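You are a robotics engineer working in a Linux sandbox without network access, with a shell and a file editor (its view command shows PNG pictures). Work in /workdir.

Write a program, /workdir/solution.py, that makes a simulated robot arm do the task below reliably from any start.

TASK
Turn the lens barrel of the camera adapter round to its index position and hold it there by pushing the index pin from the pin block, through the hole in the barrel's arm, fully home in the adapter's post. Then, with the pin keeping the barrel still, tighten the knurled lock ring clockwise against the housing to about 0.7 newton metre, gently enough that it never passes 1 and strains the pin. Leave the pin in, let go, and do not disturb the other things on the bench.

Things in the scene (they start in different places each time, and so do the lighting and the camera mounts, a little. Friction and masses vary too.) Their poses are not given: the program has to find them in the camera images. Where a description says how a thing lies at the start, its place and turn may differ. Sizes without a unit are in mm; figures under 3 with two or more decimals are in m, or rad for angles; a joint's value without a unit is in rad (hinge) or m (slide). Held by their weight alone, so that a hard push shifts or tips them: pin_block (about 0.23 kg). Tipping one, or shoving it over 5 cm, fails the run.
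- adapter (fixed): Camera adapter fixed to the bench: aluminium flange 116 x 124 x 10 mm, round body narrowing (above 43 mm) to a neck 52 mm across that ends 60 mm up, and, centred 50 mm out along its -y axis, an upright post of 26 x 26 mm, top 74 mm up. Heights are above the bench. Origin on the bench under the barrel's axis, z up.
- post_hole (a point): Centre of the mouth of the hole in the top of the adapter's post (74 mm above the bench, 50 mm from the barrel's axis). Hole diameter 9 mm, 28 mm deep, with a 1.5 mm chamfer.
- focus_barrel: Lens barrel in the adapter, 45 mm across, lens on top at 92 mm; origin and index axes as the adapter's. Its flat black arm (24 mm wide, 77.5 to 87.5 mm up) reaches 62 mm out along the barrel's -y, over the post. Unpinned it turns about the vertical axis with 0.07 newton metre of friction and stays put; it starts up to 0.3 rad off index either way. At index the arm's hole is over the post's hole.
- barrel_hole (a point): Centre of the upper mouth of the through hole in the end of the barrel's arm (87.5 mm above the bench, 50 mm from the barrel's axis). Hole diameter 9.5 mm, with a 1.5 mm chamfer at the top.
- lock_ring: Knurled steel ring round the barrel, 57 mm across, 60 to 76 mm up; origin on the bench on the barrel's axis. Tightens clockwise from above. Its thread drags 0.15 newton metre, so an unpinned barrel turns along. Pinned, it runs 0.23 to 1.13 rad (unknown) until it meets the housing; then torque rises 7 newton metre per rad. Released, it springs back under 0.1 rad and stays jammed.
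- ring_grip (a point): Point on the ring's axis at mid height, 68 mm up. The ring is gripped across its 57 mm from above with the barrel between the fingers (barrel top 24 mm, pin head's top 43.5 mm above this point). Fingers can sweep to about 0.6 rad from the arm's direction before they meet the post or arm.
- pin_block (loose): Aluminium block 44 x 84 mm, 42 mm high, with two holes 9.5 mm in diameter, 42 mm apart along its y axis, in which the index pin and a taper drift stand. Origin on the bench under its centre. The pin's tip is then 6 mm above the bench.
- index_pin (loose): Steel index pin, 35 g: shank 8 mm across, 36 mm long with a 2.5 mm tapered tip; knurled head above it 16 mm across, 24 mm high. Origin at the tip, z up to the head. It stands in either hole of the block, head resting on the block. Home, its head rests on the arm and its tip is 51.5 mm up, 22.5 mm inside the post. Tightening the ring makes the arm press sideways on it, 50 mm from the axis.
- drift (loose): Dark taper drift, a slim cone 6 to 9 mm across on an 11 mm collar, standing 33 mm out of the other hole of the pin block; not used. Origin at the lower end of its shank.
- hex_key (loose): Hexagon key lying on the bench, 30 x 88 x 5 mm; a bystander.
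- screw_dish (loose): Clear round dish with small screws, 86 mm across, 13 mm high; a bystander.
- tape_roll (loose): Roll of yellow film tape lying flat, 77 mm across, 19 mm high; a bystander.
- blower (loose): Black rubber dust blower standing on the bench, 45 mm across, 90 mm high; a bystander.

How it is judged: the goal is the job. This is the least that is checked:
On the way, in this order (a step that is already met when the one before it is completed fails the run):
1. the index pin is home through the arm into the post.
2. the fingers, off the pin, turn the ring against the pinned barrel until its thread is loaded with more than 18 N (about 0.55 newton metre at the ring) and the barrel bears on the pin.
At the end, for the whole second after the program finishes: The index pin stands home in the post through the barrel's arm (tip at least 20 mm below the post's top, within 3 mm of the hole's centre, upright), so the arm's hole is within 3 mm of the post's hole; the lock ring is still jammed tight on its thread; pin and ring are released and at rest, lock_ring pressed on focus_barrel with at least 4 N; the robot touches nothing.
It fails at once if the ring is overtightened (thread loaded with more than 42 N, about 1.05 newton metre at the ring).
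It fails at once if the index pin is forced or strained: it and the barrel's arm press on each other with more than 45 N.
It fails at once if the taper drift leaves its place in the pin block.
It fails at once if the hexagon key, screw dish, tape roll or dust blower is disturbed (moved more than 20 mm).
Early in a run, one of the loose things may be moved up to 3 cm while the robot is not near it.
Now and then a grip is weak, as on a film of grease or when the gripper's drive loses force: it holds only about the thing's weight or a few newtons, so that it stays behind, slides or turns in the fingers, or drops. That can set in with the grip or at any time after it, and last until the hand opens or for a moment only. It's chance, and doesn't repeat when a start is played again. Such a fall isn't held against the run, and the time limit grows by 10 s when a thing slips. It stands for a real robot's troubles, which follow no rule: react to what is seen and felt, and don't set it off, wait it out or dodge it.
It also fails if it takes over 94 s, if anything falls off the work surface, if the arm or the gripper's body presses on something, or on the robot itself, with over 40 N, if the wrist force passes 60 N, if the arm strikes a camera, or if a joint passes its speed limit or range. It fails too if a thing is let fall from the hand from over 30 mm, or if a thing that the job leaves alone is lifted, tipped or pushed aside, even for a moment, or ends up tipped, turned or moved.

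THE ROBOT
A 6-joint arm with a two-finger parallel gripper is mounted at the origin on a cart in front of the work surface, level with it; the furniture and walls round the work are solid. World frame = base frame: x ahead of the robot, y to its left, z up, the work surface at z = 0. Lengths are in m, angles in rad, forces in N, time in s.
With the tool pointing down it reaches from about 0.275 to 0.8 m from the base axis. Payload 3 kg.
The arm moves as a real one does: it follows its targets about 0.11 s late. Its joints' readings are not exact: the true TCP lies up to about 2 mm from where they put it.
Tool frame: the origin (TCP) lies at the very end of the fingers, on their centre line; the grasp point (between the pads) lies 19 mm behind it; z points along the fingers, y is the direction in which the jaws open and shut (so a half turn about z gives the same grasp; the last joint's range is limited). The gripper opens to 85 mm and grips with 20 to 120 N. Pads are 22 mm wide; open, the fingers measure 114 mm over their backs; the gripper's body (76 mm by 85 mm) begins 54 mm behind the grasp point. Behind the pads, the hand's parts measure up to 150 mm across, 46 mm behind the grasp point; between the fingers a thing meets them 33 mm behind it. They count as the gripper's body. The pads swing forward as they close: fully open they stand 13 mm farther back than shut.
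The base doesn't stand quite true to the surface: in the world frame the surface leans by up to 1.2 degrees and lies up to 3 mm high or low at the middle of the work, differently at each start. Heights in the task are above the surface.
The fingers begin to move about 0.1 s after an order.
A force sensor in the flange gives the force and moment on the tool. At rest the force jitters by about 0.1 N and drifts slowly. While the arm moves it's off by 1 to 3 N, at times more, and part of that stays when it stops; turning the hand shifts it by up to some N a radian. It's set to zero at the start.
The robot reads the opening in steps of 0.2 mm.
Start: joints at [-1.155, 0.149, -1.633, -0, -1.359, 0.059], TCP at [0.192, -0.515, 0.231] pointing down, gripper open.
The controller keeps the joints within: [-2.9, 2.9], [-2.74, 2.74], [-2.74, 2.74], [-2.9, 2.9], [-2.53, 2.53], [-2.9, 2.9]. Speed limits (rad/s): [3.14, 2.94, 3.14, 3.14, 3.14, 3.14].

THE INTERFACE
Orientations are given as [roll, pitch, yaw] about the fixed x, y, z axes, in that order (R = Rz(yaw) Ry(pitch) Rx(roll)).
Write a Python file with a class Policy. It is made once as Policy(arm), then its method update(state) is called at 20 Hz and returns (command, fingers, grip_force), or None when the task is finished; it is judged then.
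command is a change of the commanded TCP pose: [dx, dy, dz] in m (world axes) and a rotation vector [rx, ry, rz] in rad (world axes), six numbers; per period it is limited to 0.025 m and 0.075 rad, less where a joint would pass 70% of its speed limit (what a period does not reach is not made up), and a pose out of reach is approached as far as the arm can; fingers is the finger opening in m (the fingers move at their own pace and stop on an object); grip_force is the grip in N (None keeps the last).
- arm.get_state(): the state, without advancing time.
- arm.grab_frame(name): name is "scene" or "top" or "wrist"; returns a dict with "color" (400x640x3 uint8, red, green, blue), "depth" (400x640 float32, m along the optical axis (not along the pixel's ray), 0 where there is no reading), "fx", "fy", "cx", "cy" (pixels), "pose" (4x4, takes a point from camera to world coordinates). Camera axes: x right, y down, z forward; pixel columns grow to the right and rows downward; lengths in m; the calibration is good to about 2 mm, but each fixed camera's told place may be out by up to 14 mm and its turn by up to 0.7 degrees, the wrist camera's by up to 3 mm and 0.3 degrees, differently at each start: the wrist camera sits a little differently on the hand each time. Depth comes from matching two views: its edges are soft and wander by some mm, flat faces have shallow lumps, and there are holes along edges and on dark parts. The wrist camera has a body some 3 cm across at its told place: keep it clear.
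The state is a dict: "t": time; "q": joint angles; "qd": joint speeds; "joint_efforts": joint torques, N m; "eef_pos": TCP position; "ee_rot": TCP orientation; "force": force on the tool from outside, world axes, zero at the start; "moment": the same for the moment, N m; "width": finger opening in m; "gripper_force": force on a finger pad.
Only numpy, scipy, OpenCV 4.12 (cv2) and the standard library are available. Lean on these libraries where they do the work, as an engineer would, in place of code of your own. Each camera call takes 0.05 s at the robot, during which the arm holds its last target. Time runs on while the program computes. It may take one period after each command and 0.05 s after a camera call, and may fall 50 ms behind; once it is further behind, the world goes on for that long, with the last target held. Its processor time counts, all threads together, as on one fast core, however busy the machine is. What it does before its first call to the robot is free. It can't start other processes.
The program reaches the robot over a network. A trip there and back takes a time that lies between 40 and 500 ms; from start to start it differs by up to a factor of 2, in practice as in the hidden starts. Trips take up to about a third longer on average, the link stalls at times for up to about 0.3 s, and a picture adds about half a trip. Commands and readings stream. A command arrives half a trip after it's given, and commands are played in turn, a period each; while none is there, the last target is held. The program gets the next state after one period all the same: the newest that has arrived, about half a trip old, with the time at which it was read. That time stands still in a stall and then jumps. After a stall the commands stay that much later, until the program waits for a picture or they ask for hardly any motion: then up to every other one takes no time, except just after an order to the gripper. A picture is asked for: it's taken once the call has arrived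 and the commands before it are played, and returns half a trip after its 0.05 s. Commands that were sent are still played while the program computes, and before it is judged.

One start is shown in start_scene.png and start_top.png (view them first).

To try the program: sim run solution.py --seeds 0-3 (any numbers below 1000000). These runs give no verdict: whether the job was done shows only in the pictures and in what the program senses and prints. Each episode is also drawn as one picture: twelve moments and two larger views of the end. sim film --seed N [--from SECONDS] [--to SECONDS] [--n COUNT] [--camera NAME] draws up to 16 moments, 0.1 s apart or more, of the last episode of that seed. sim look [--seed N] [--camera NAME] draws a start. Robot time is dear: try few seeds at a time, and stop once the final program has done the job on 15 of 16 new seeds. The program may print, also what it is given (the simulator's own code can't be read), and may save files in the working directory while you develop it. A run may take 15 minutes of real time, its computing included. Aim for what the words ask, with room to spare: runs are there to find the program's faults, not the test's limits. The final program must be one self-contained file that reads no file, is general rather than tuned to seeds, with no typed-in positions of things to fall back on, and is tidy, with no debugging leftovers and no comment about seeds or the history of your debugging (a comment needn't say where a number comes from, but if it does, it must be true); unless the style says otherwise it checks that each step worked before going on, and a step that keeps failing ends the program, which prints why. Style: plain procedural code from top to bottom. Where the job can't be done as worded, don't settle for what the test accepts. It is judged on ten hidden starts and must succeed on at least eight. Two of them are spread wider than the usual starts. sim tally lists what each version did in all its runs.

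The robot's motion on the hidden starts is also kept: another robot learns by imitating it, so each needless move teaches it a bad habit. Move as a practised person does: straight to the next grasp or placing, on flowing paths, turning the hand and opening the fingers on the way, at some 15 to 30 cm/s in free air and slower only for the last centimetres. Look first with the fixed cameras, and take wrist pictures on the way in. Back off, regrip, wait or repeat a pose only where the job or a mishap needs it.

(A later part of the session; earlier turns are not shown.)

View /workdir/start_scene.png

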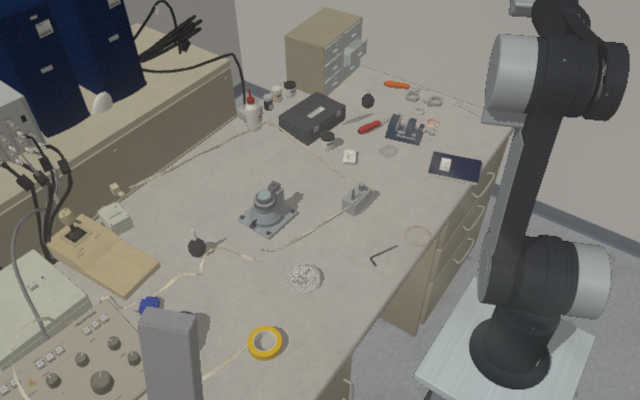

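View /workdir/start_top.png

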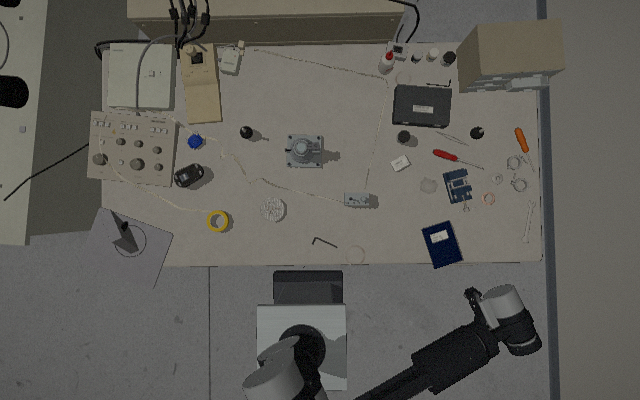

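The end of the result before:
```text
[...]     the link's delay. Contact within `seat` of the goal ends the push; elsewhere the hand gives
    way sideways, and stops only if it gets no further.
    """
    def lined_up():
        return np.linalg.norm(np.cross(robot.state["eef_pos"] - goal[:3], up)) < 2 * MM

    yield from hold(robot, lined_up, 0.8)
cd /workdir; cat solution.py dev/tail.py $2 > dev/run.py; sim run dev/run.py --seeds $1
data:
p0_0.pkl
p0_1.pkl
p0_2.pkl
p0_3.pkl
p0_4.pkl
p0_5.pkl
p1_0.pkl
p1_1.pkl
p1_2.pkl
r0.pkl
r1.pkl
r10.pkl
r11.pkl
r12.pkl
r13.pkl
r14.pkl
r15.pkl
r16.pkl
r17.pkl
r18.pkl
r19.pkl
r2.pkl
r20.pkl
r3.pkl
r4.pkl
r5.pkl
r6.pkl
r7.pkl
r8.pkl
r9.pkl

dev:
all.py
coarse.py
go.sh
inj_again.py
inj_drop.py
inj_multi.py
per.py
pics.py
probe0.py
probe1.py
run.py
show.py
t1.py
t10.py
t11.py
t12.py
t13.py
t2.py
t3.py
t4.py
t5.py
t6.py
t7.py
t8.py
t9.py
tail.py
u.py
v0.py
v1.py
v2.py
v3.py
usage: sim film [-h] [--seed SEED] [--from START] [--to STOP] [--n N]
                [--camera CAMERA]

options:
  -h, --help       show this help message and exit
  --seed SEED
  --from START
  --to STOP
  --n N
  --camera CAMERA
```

```bash
cd /workdir && sim film --seed 202 --from 3.5 --to 9.5 --n 16 --camera wrist; sim film --seed 207 --from 3.5 --to 9.5 --n 16 --camera wrist; cat dev/tail.py
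```

```text
picture: /workdir/pics/part_2_202.png
picture: /workdir/pics/part_3_207.png

import pickle as _pk, os as _os, time as _time, traceback as _tb
np.set_printoptions(precision=3,suppress=True,linewidth=220)
_P=Policy
class _Arm:
    def __init__(s,arm): s.arm=arm; s.pics=[]
    def get_state(s): return s.arm.get_state()
    def grab_frame(s,n):
        f=s.arm.grab_frame(n); s.pics.append(dict(f,name=n,st=s.arm.get_state())); return f
class Policy(_P):
    def __init__(s,arm):
        s.a=_Arm(arm); s.log=[]; super().__init__(s.a)
    def update(s,st):
        try: r=super().update(st)
        except Exception: print(_tb.format_exc()); r=None
        g=s.steps; names=[]
        while g is not None and getattr(g,'gi_frame',None) is not None: names.append(g.gi_code.co_name); g=g.gi_yieldfrom
        s.log.append((dict(st),s.robot.pose.copy(),getattr(s.robot,'tag','')+'/'.join(names[1:]),s.robot.opening))
        if r is not None and 'inject' in globals(): r=inject(s,st,r,names)
        if r is None:
            k=len([x for x in _os.listdir('/workdir/data') if x.startswith('r')])
            _pk.dump(dict(pics=s.a.pics,log=s.log),open(f'/workdir/data/r{k}.pkl','wb')); print('saved r%d'%k)
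        return r
def _wrap(name,fmt):
    f=globals()[name]
    def g(*a,**k):
        r=f(*a,**k); print(' ',name,fmt(a,r)); return r
    globals()[name]=g
def _wrapg(name,fmt):
    f=globals()[name]
    def g(*a,**k):
        r=yield from f(*a,**k); print(' ',name,'t=%.1f'%a[0].state['t'],fmt(a,r)); return r
    g.__name__=name; g.__code__=g.__code__.replace(co_name='_'+name)
    globals()[name]=g
_wrap('is_home',lambda a,r:(r,(a[0].place-carry(flat(*a[1].adapter),(*HOLE,ARM_TOP+HEAD)))*1000,round(a[1].swing-a[1].adapter[2],3)))
_wrap('find_held_pin',lambda a,r:(pin_tip(a[1])*1000,None if r is None else pin_tip(r)*1000))
_wrap('find_adapter',lambda a,r:(r,a[1].adapter,round(a[1].swing-a[1].adapter[2],3)))
_wrapg('press',lambda a,r:round(r*1000,1))
```

View /workdir/pics/part_2_202.png

View /workdir/pics/part_3_207.png

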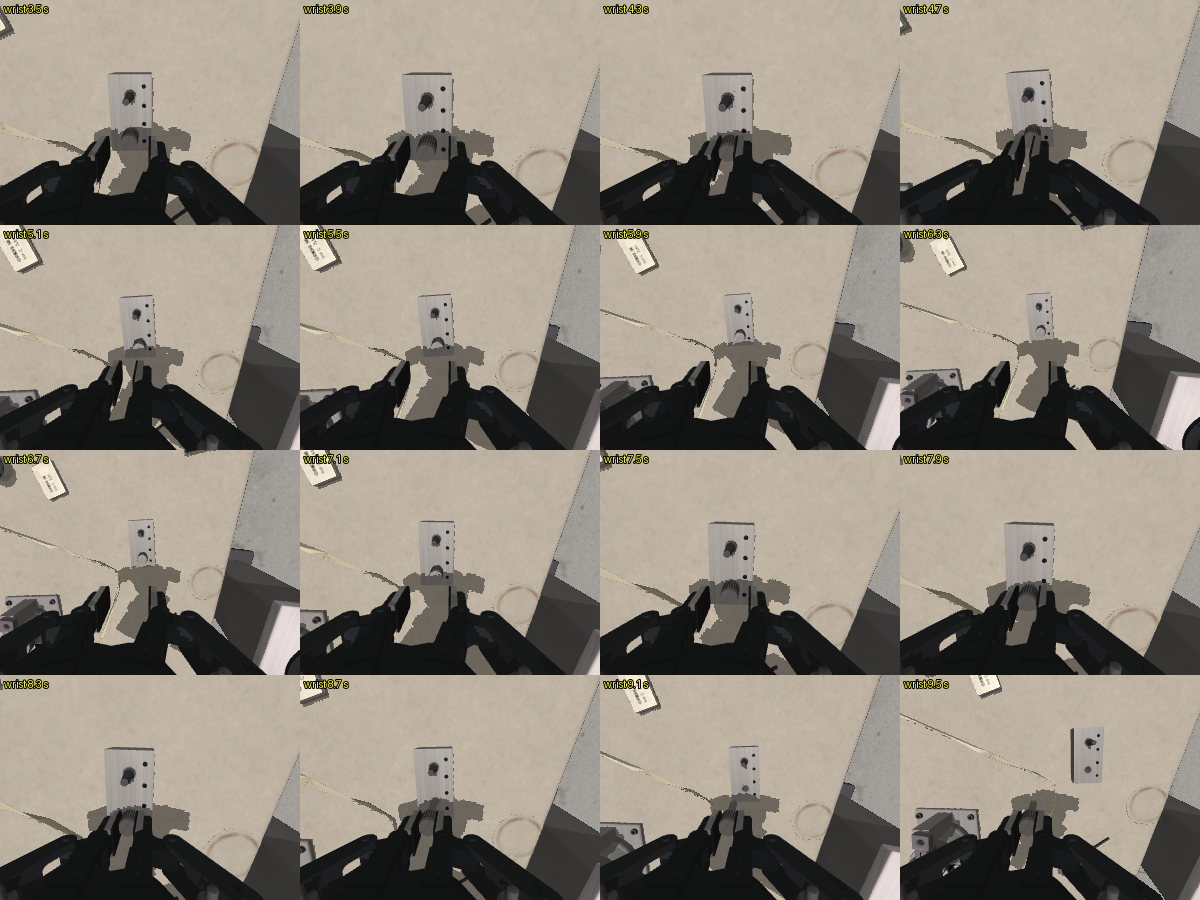

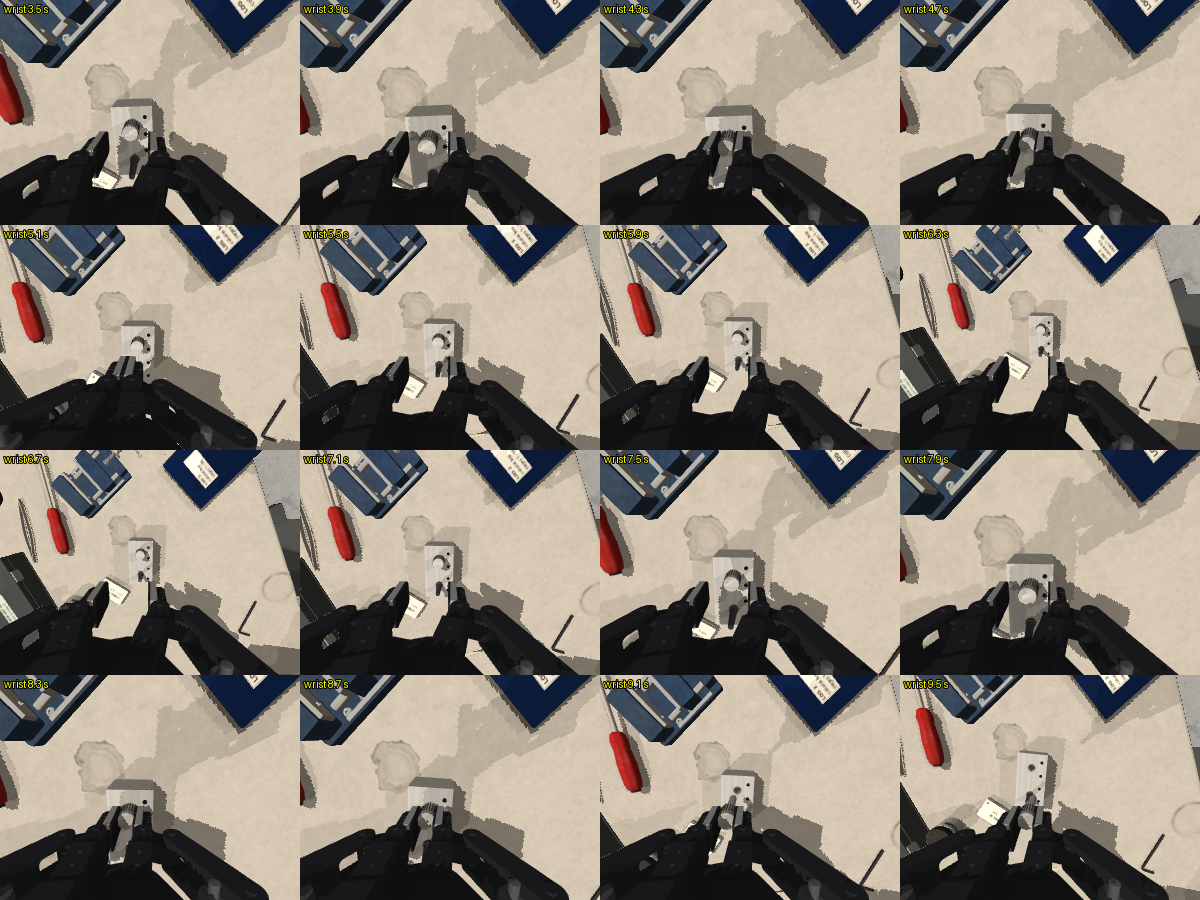

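```bash
cd /workdir && sim run solution.py --seeds 208-215
```

```text
seed 208: ran (20.84 s, 0.48 s of it while the program computed)
  peaks (forces smoothed over 0.04 s; joint_speed as a share of its limit): {'wrist_N': 24.94, 'joint_speed': 0.34}
  printed:
    Done: the pin is home and the ring was tightened to 0.70 N m.
seed 209: ran (20.41 s, 0.48 s of it while the program computed)
  peaks (forces smoothed over 0.04 s; joint_speed as a share of its limit): {'wrist_N': 17.82, 'joint_speed': 0.45}
  printed:
    Done: the pin is home and the ring was tightened to 0.72 N m.
seed 210: ran (19.8 s, 0.51 s of it while the program computed)
  peaks (forces smoothed over 0.04 s; joint_speed as a share of its limit): {'wrist_N': 41.48, 'joint_speed': 0.37}
  printed:
    Done: the pin is home and the ring was tightened to 0.75 N m.
seed 211: ran (27.25 s, 0.62 s of it while the program computed)
  peaks (forces smoothed over 0.04 s; joint_speed as a share of its limit): {'wrist_N': 17.46, 'joint_speed': 0.33}
  printed:
    The pin didn't go in; drawing it back to look again.
    Done: the pin is home and the ring was tightened to 0.71 N m.
seed 212: ran (19.64 s, 0.46 s of it while the program computed)
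  peaks (forces smoothed over 0.04 s; joint_speed as a share of its limit): {'wrist_N': 18.79, 'joint_speed': 0.4}
  printed:
    Done: the pin is home and the ring was tightened to 0.74 N m.
seed 213: ran (22.71 s, 0.47 s of it while the program computed)
  peaks (forces smoothed over 0.04 s; joint_speed as a share of its limit): {'wrist_N': 29.27, 'joint_speed': 0.47}
  printed:
    Done: the pin is home and the ring was tightened to 0.73 N m.
seed 214: ran (23.9 s, 0.51 s of it while the program computed)
  peaks (forces smoothed over 0.04 s; joint_speed as a share of its limit): {'wrist_N': 20.02, 'joint_speed': 0.54}
  printed:
    Done: the pin is home and the ring was tightened to 0.71 N m.
seed 215: ran (20.09 s, 0.5 s of it while the program computed)
  peaks (forces smoothed over 0.04 s; joint_speed as a share of its limit): {'wrist_N': 32.95, 'joint_speed': 0.38}
  printed:
    Done: the pin is home and the ring was tightened to 0.72 N m.
seed 208 drawn, picture: /workdir/pics/film_48_208.png
seed 209 drawn, picture: /workdir/pics/film_48_209.png
seed 210 drawn, picture: /workdir/pics/film_48_210.png
seed 211 drawn, picture: /workdir/pics/film_48_211.png
seed 212 drawn, picture: /workdir/pics/film_48_212.png
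seed 213 drawn, picture: /workdir/pics/film_48_213.png
seed 214 drawn, picture: /workdir/pics/film_48_214.png
seed 215 drawn, picture: /workdir/pics/film_48_215.png
8 run
```

```bash
cd /workdir && sim film --seed 211 --from 7 --to 16 --n 16 --camera wrist; python3 - <<'E'
import cv2,numpy as np
ims=[]
for s in range(200,216):
    im=cv2.imread(f'pics/film_{40 if s<208 else 48}_{s}.png')
    c=im[675:,:600][60:360,120:420].copy()
    cv2.putText(c,str(s),(5,20),0,0.7,(0,0,255),2); ims.append(c)
cv2.imwrite('pics/ends.png',np.vstack([np.hstack(ims[i:i+4]) for i in range(0,16,4)]))
E
sim tally | tail -40; awk 'length>120' solution.py
```

View /workdir/pics/film_48_210.png

```text
picture: /workdir/pics/part_4_211.png
version 1, dev/probe0.py: 6 runs, on seeds 0-5; peak wrist force 0 N, highest fall 0 mm, largest shift of a thing to be left alone 0 mm
version 2, dev/probe1.py: 3 runs, on seeds 0-2; peak wrist force 2 N, highest fall 0 mm, largest shift of a thing to be left alone 0 mm
version 3, dev/run.py: 2 runs, on seeds 0-1; peak wrist force 45 N, highest fall 0 mm, largest shift of a thing to be left alone 7 mm
version 4, dev/run.py: 4 runs, on seeds 2-5; peak wrist force 29 N, highest fall 0 mm, largest shift of a thing to be left alone 5 mm
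version 5, dev/run.py: 2 runs, on seeds 6-7; peak wrist force 26 N, highest fall 97 mm, largest shift of a thing to be left alone 8 mm
version 6, dev/run.py: 1 runs, on seeds 8; peak wrist force 27 N, highest fall 2 mm, largest shift of a thing to be left alone 9 mm
version 7, dev/run.py: 2 runs, on seeds 6-7; peak wrist force 70 N, highest fall 93 mm, largest shift of a thing to be left alone 5 mm
version 8, dev/run.py: 1 runs, on seeds 8; peak wrist force 28 N, highest fall 4 mm, largest shift of a thing to be left alone 9 mm
version 9, dev/run.py: 2 runs, on seeds 6-7; peak wrist force 33 N, highest fall 97 mm, largest shift of a thing to be left alone 6 mm
version 10, dev/run.py: 1 runs, on seeds 9; peak wrist force 42 N, highest fall 0 mm, largest shift of a thing to be left alone 4 mm
version 11, dev/run.py: 8 runs, on seeds 100-107; peak wrist force 31 N, highest fall 0 mm, largest shift of a thing to be left alone 5 mm
version 12, solution.py as it stands: 16 runs, on seeds 200-215; peak wrist force 42 N, highest fall 0 mm, largest shift of a thing to be left alone 11 mm
```

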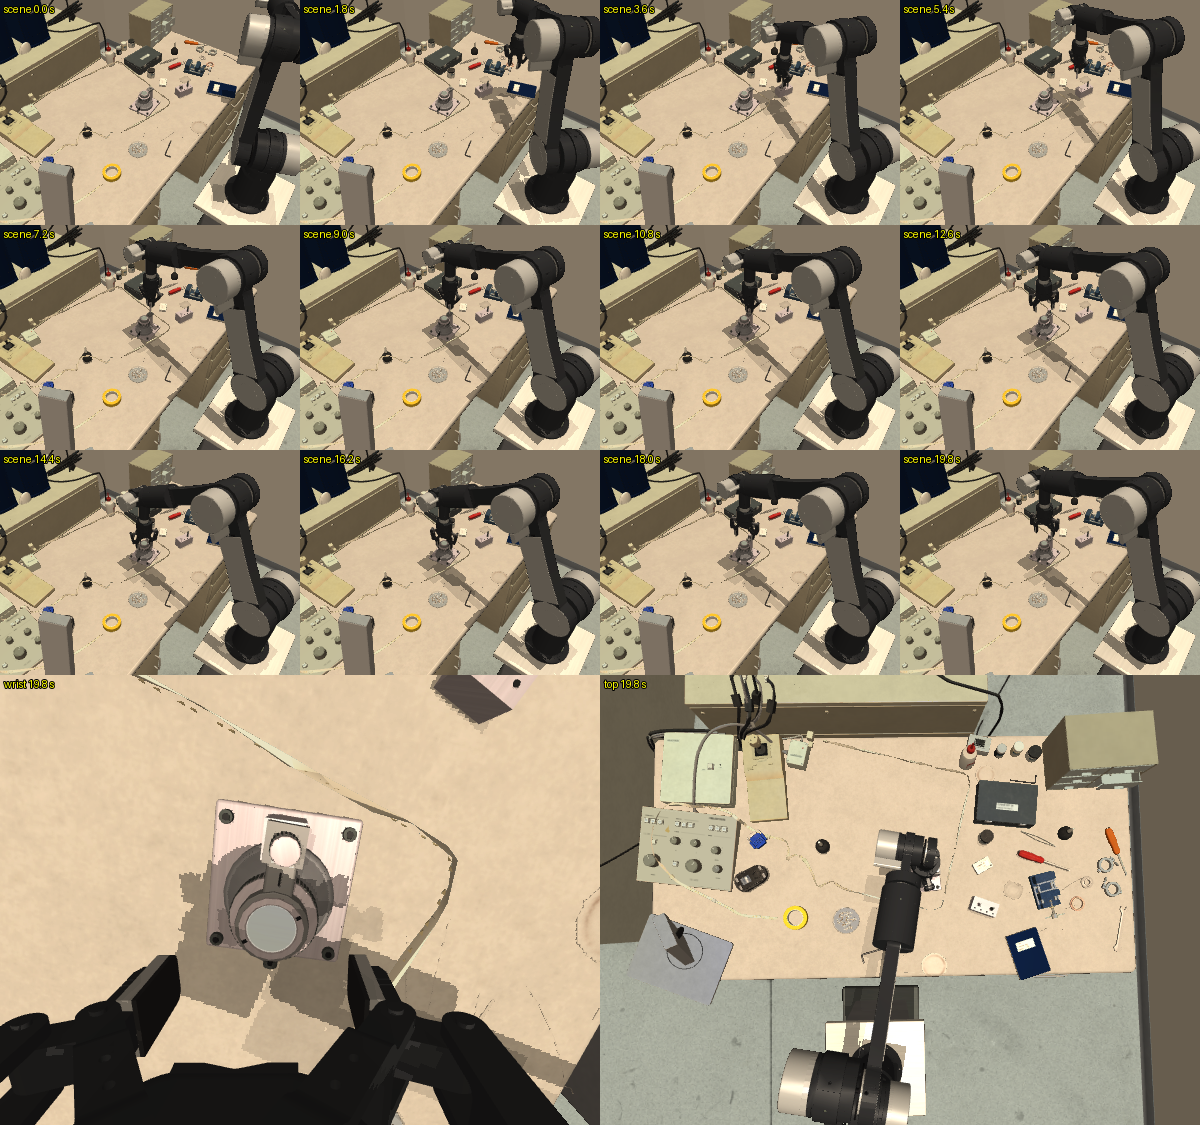

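```bash
cd /workdir && sim tally --help; for s in $(seq 200 215); do sim film --seed $s --from 0 --to 19 --n 2 --camera top; done; python3 -c "
import cv2,glob
for f in sorted(glob.glob('pics/part_*_2??.png'))[:5]: print(f,cv2.imread(f).shape)"
```

View /workdir/pics/ends.png

View /workdir/pics/part_4_211.png

```text
usage: sim tally [-h] [program]

positional arguments:
  program

options:
  -h, --help  show this help message and exit
picture: /workdir/pics/part_5_200.png
picture: /workdir/pics/part_6_201.png
picture: /workdir/pics/part_7_202.png
picture: /workdir/pics/part_8_203.png
picture: /workdir/pics/part_9_204.png
picture: /workdir/pics/part_10_205.png
picture: /workdir/pics/part_11_206.png
picture: /workdir/pics/part_12_207.png
picture: /workdir/pics/part_13_208.png
picture: /workdir/pics/part_14_209.png
picture: /workdir/pics/part_15_210.png
picture: /workdir/pics/part_16_211.png
picture: /workdir/pics/part_17_212.png
picture: /workdir/pics/part_18_213.png
picture: /workdir/pics/part_19_214.png
picture: /workdir/pics/part_20_215.png
pics/part_10_205.png (450, 1200, 3)
pics/part_11_206.png (450, 1200, 3)
pics/part_12_207.png (450, 1200, 3)
pics/part_13_208.png (450, 1200, 3)
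pics/part_14_209.png (450, 1200, 3)
```

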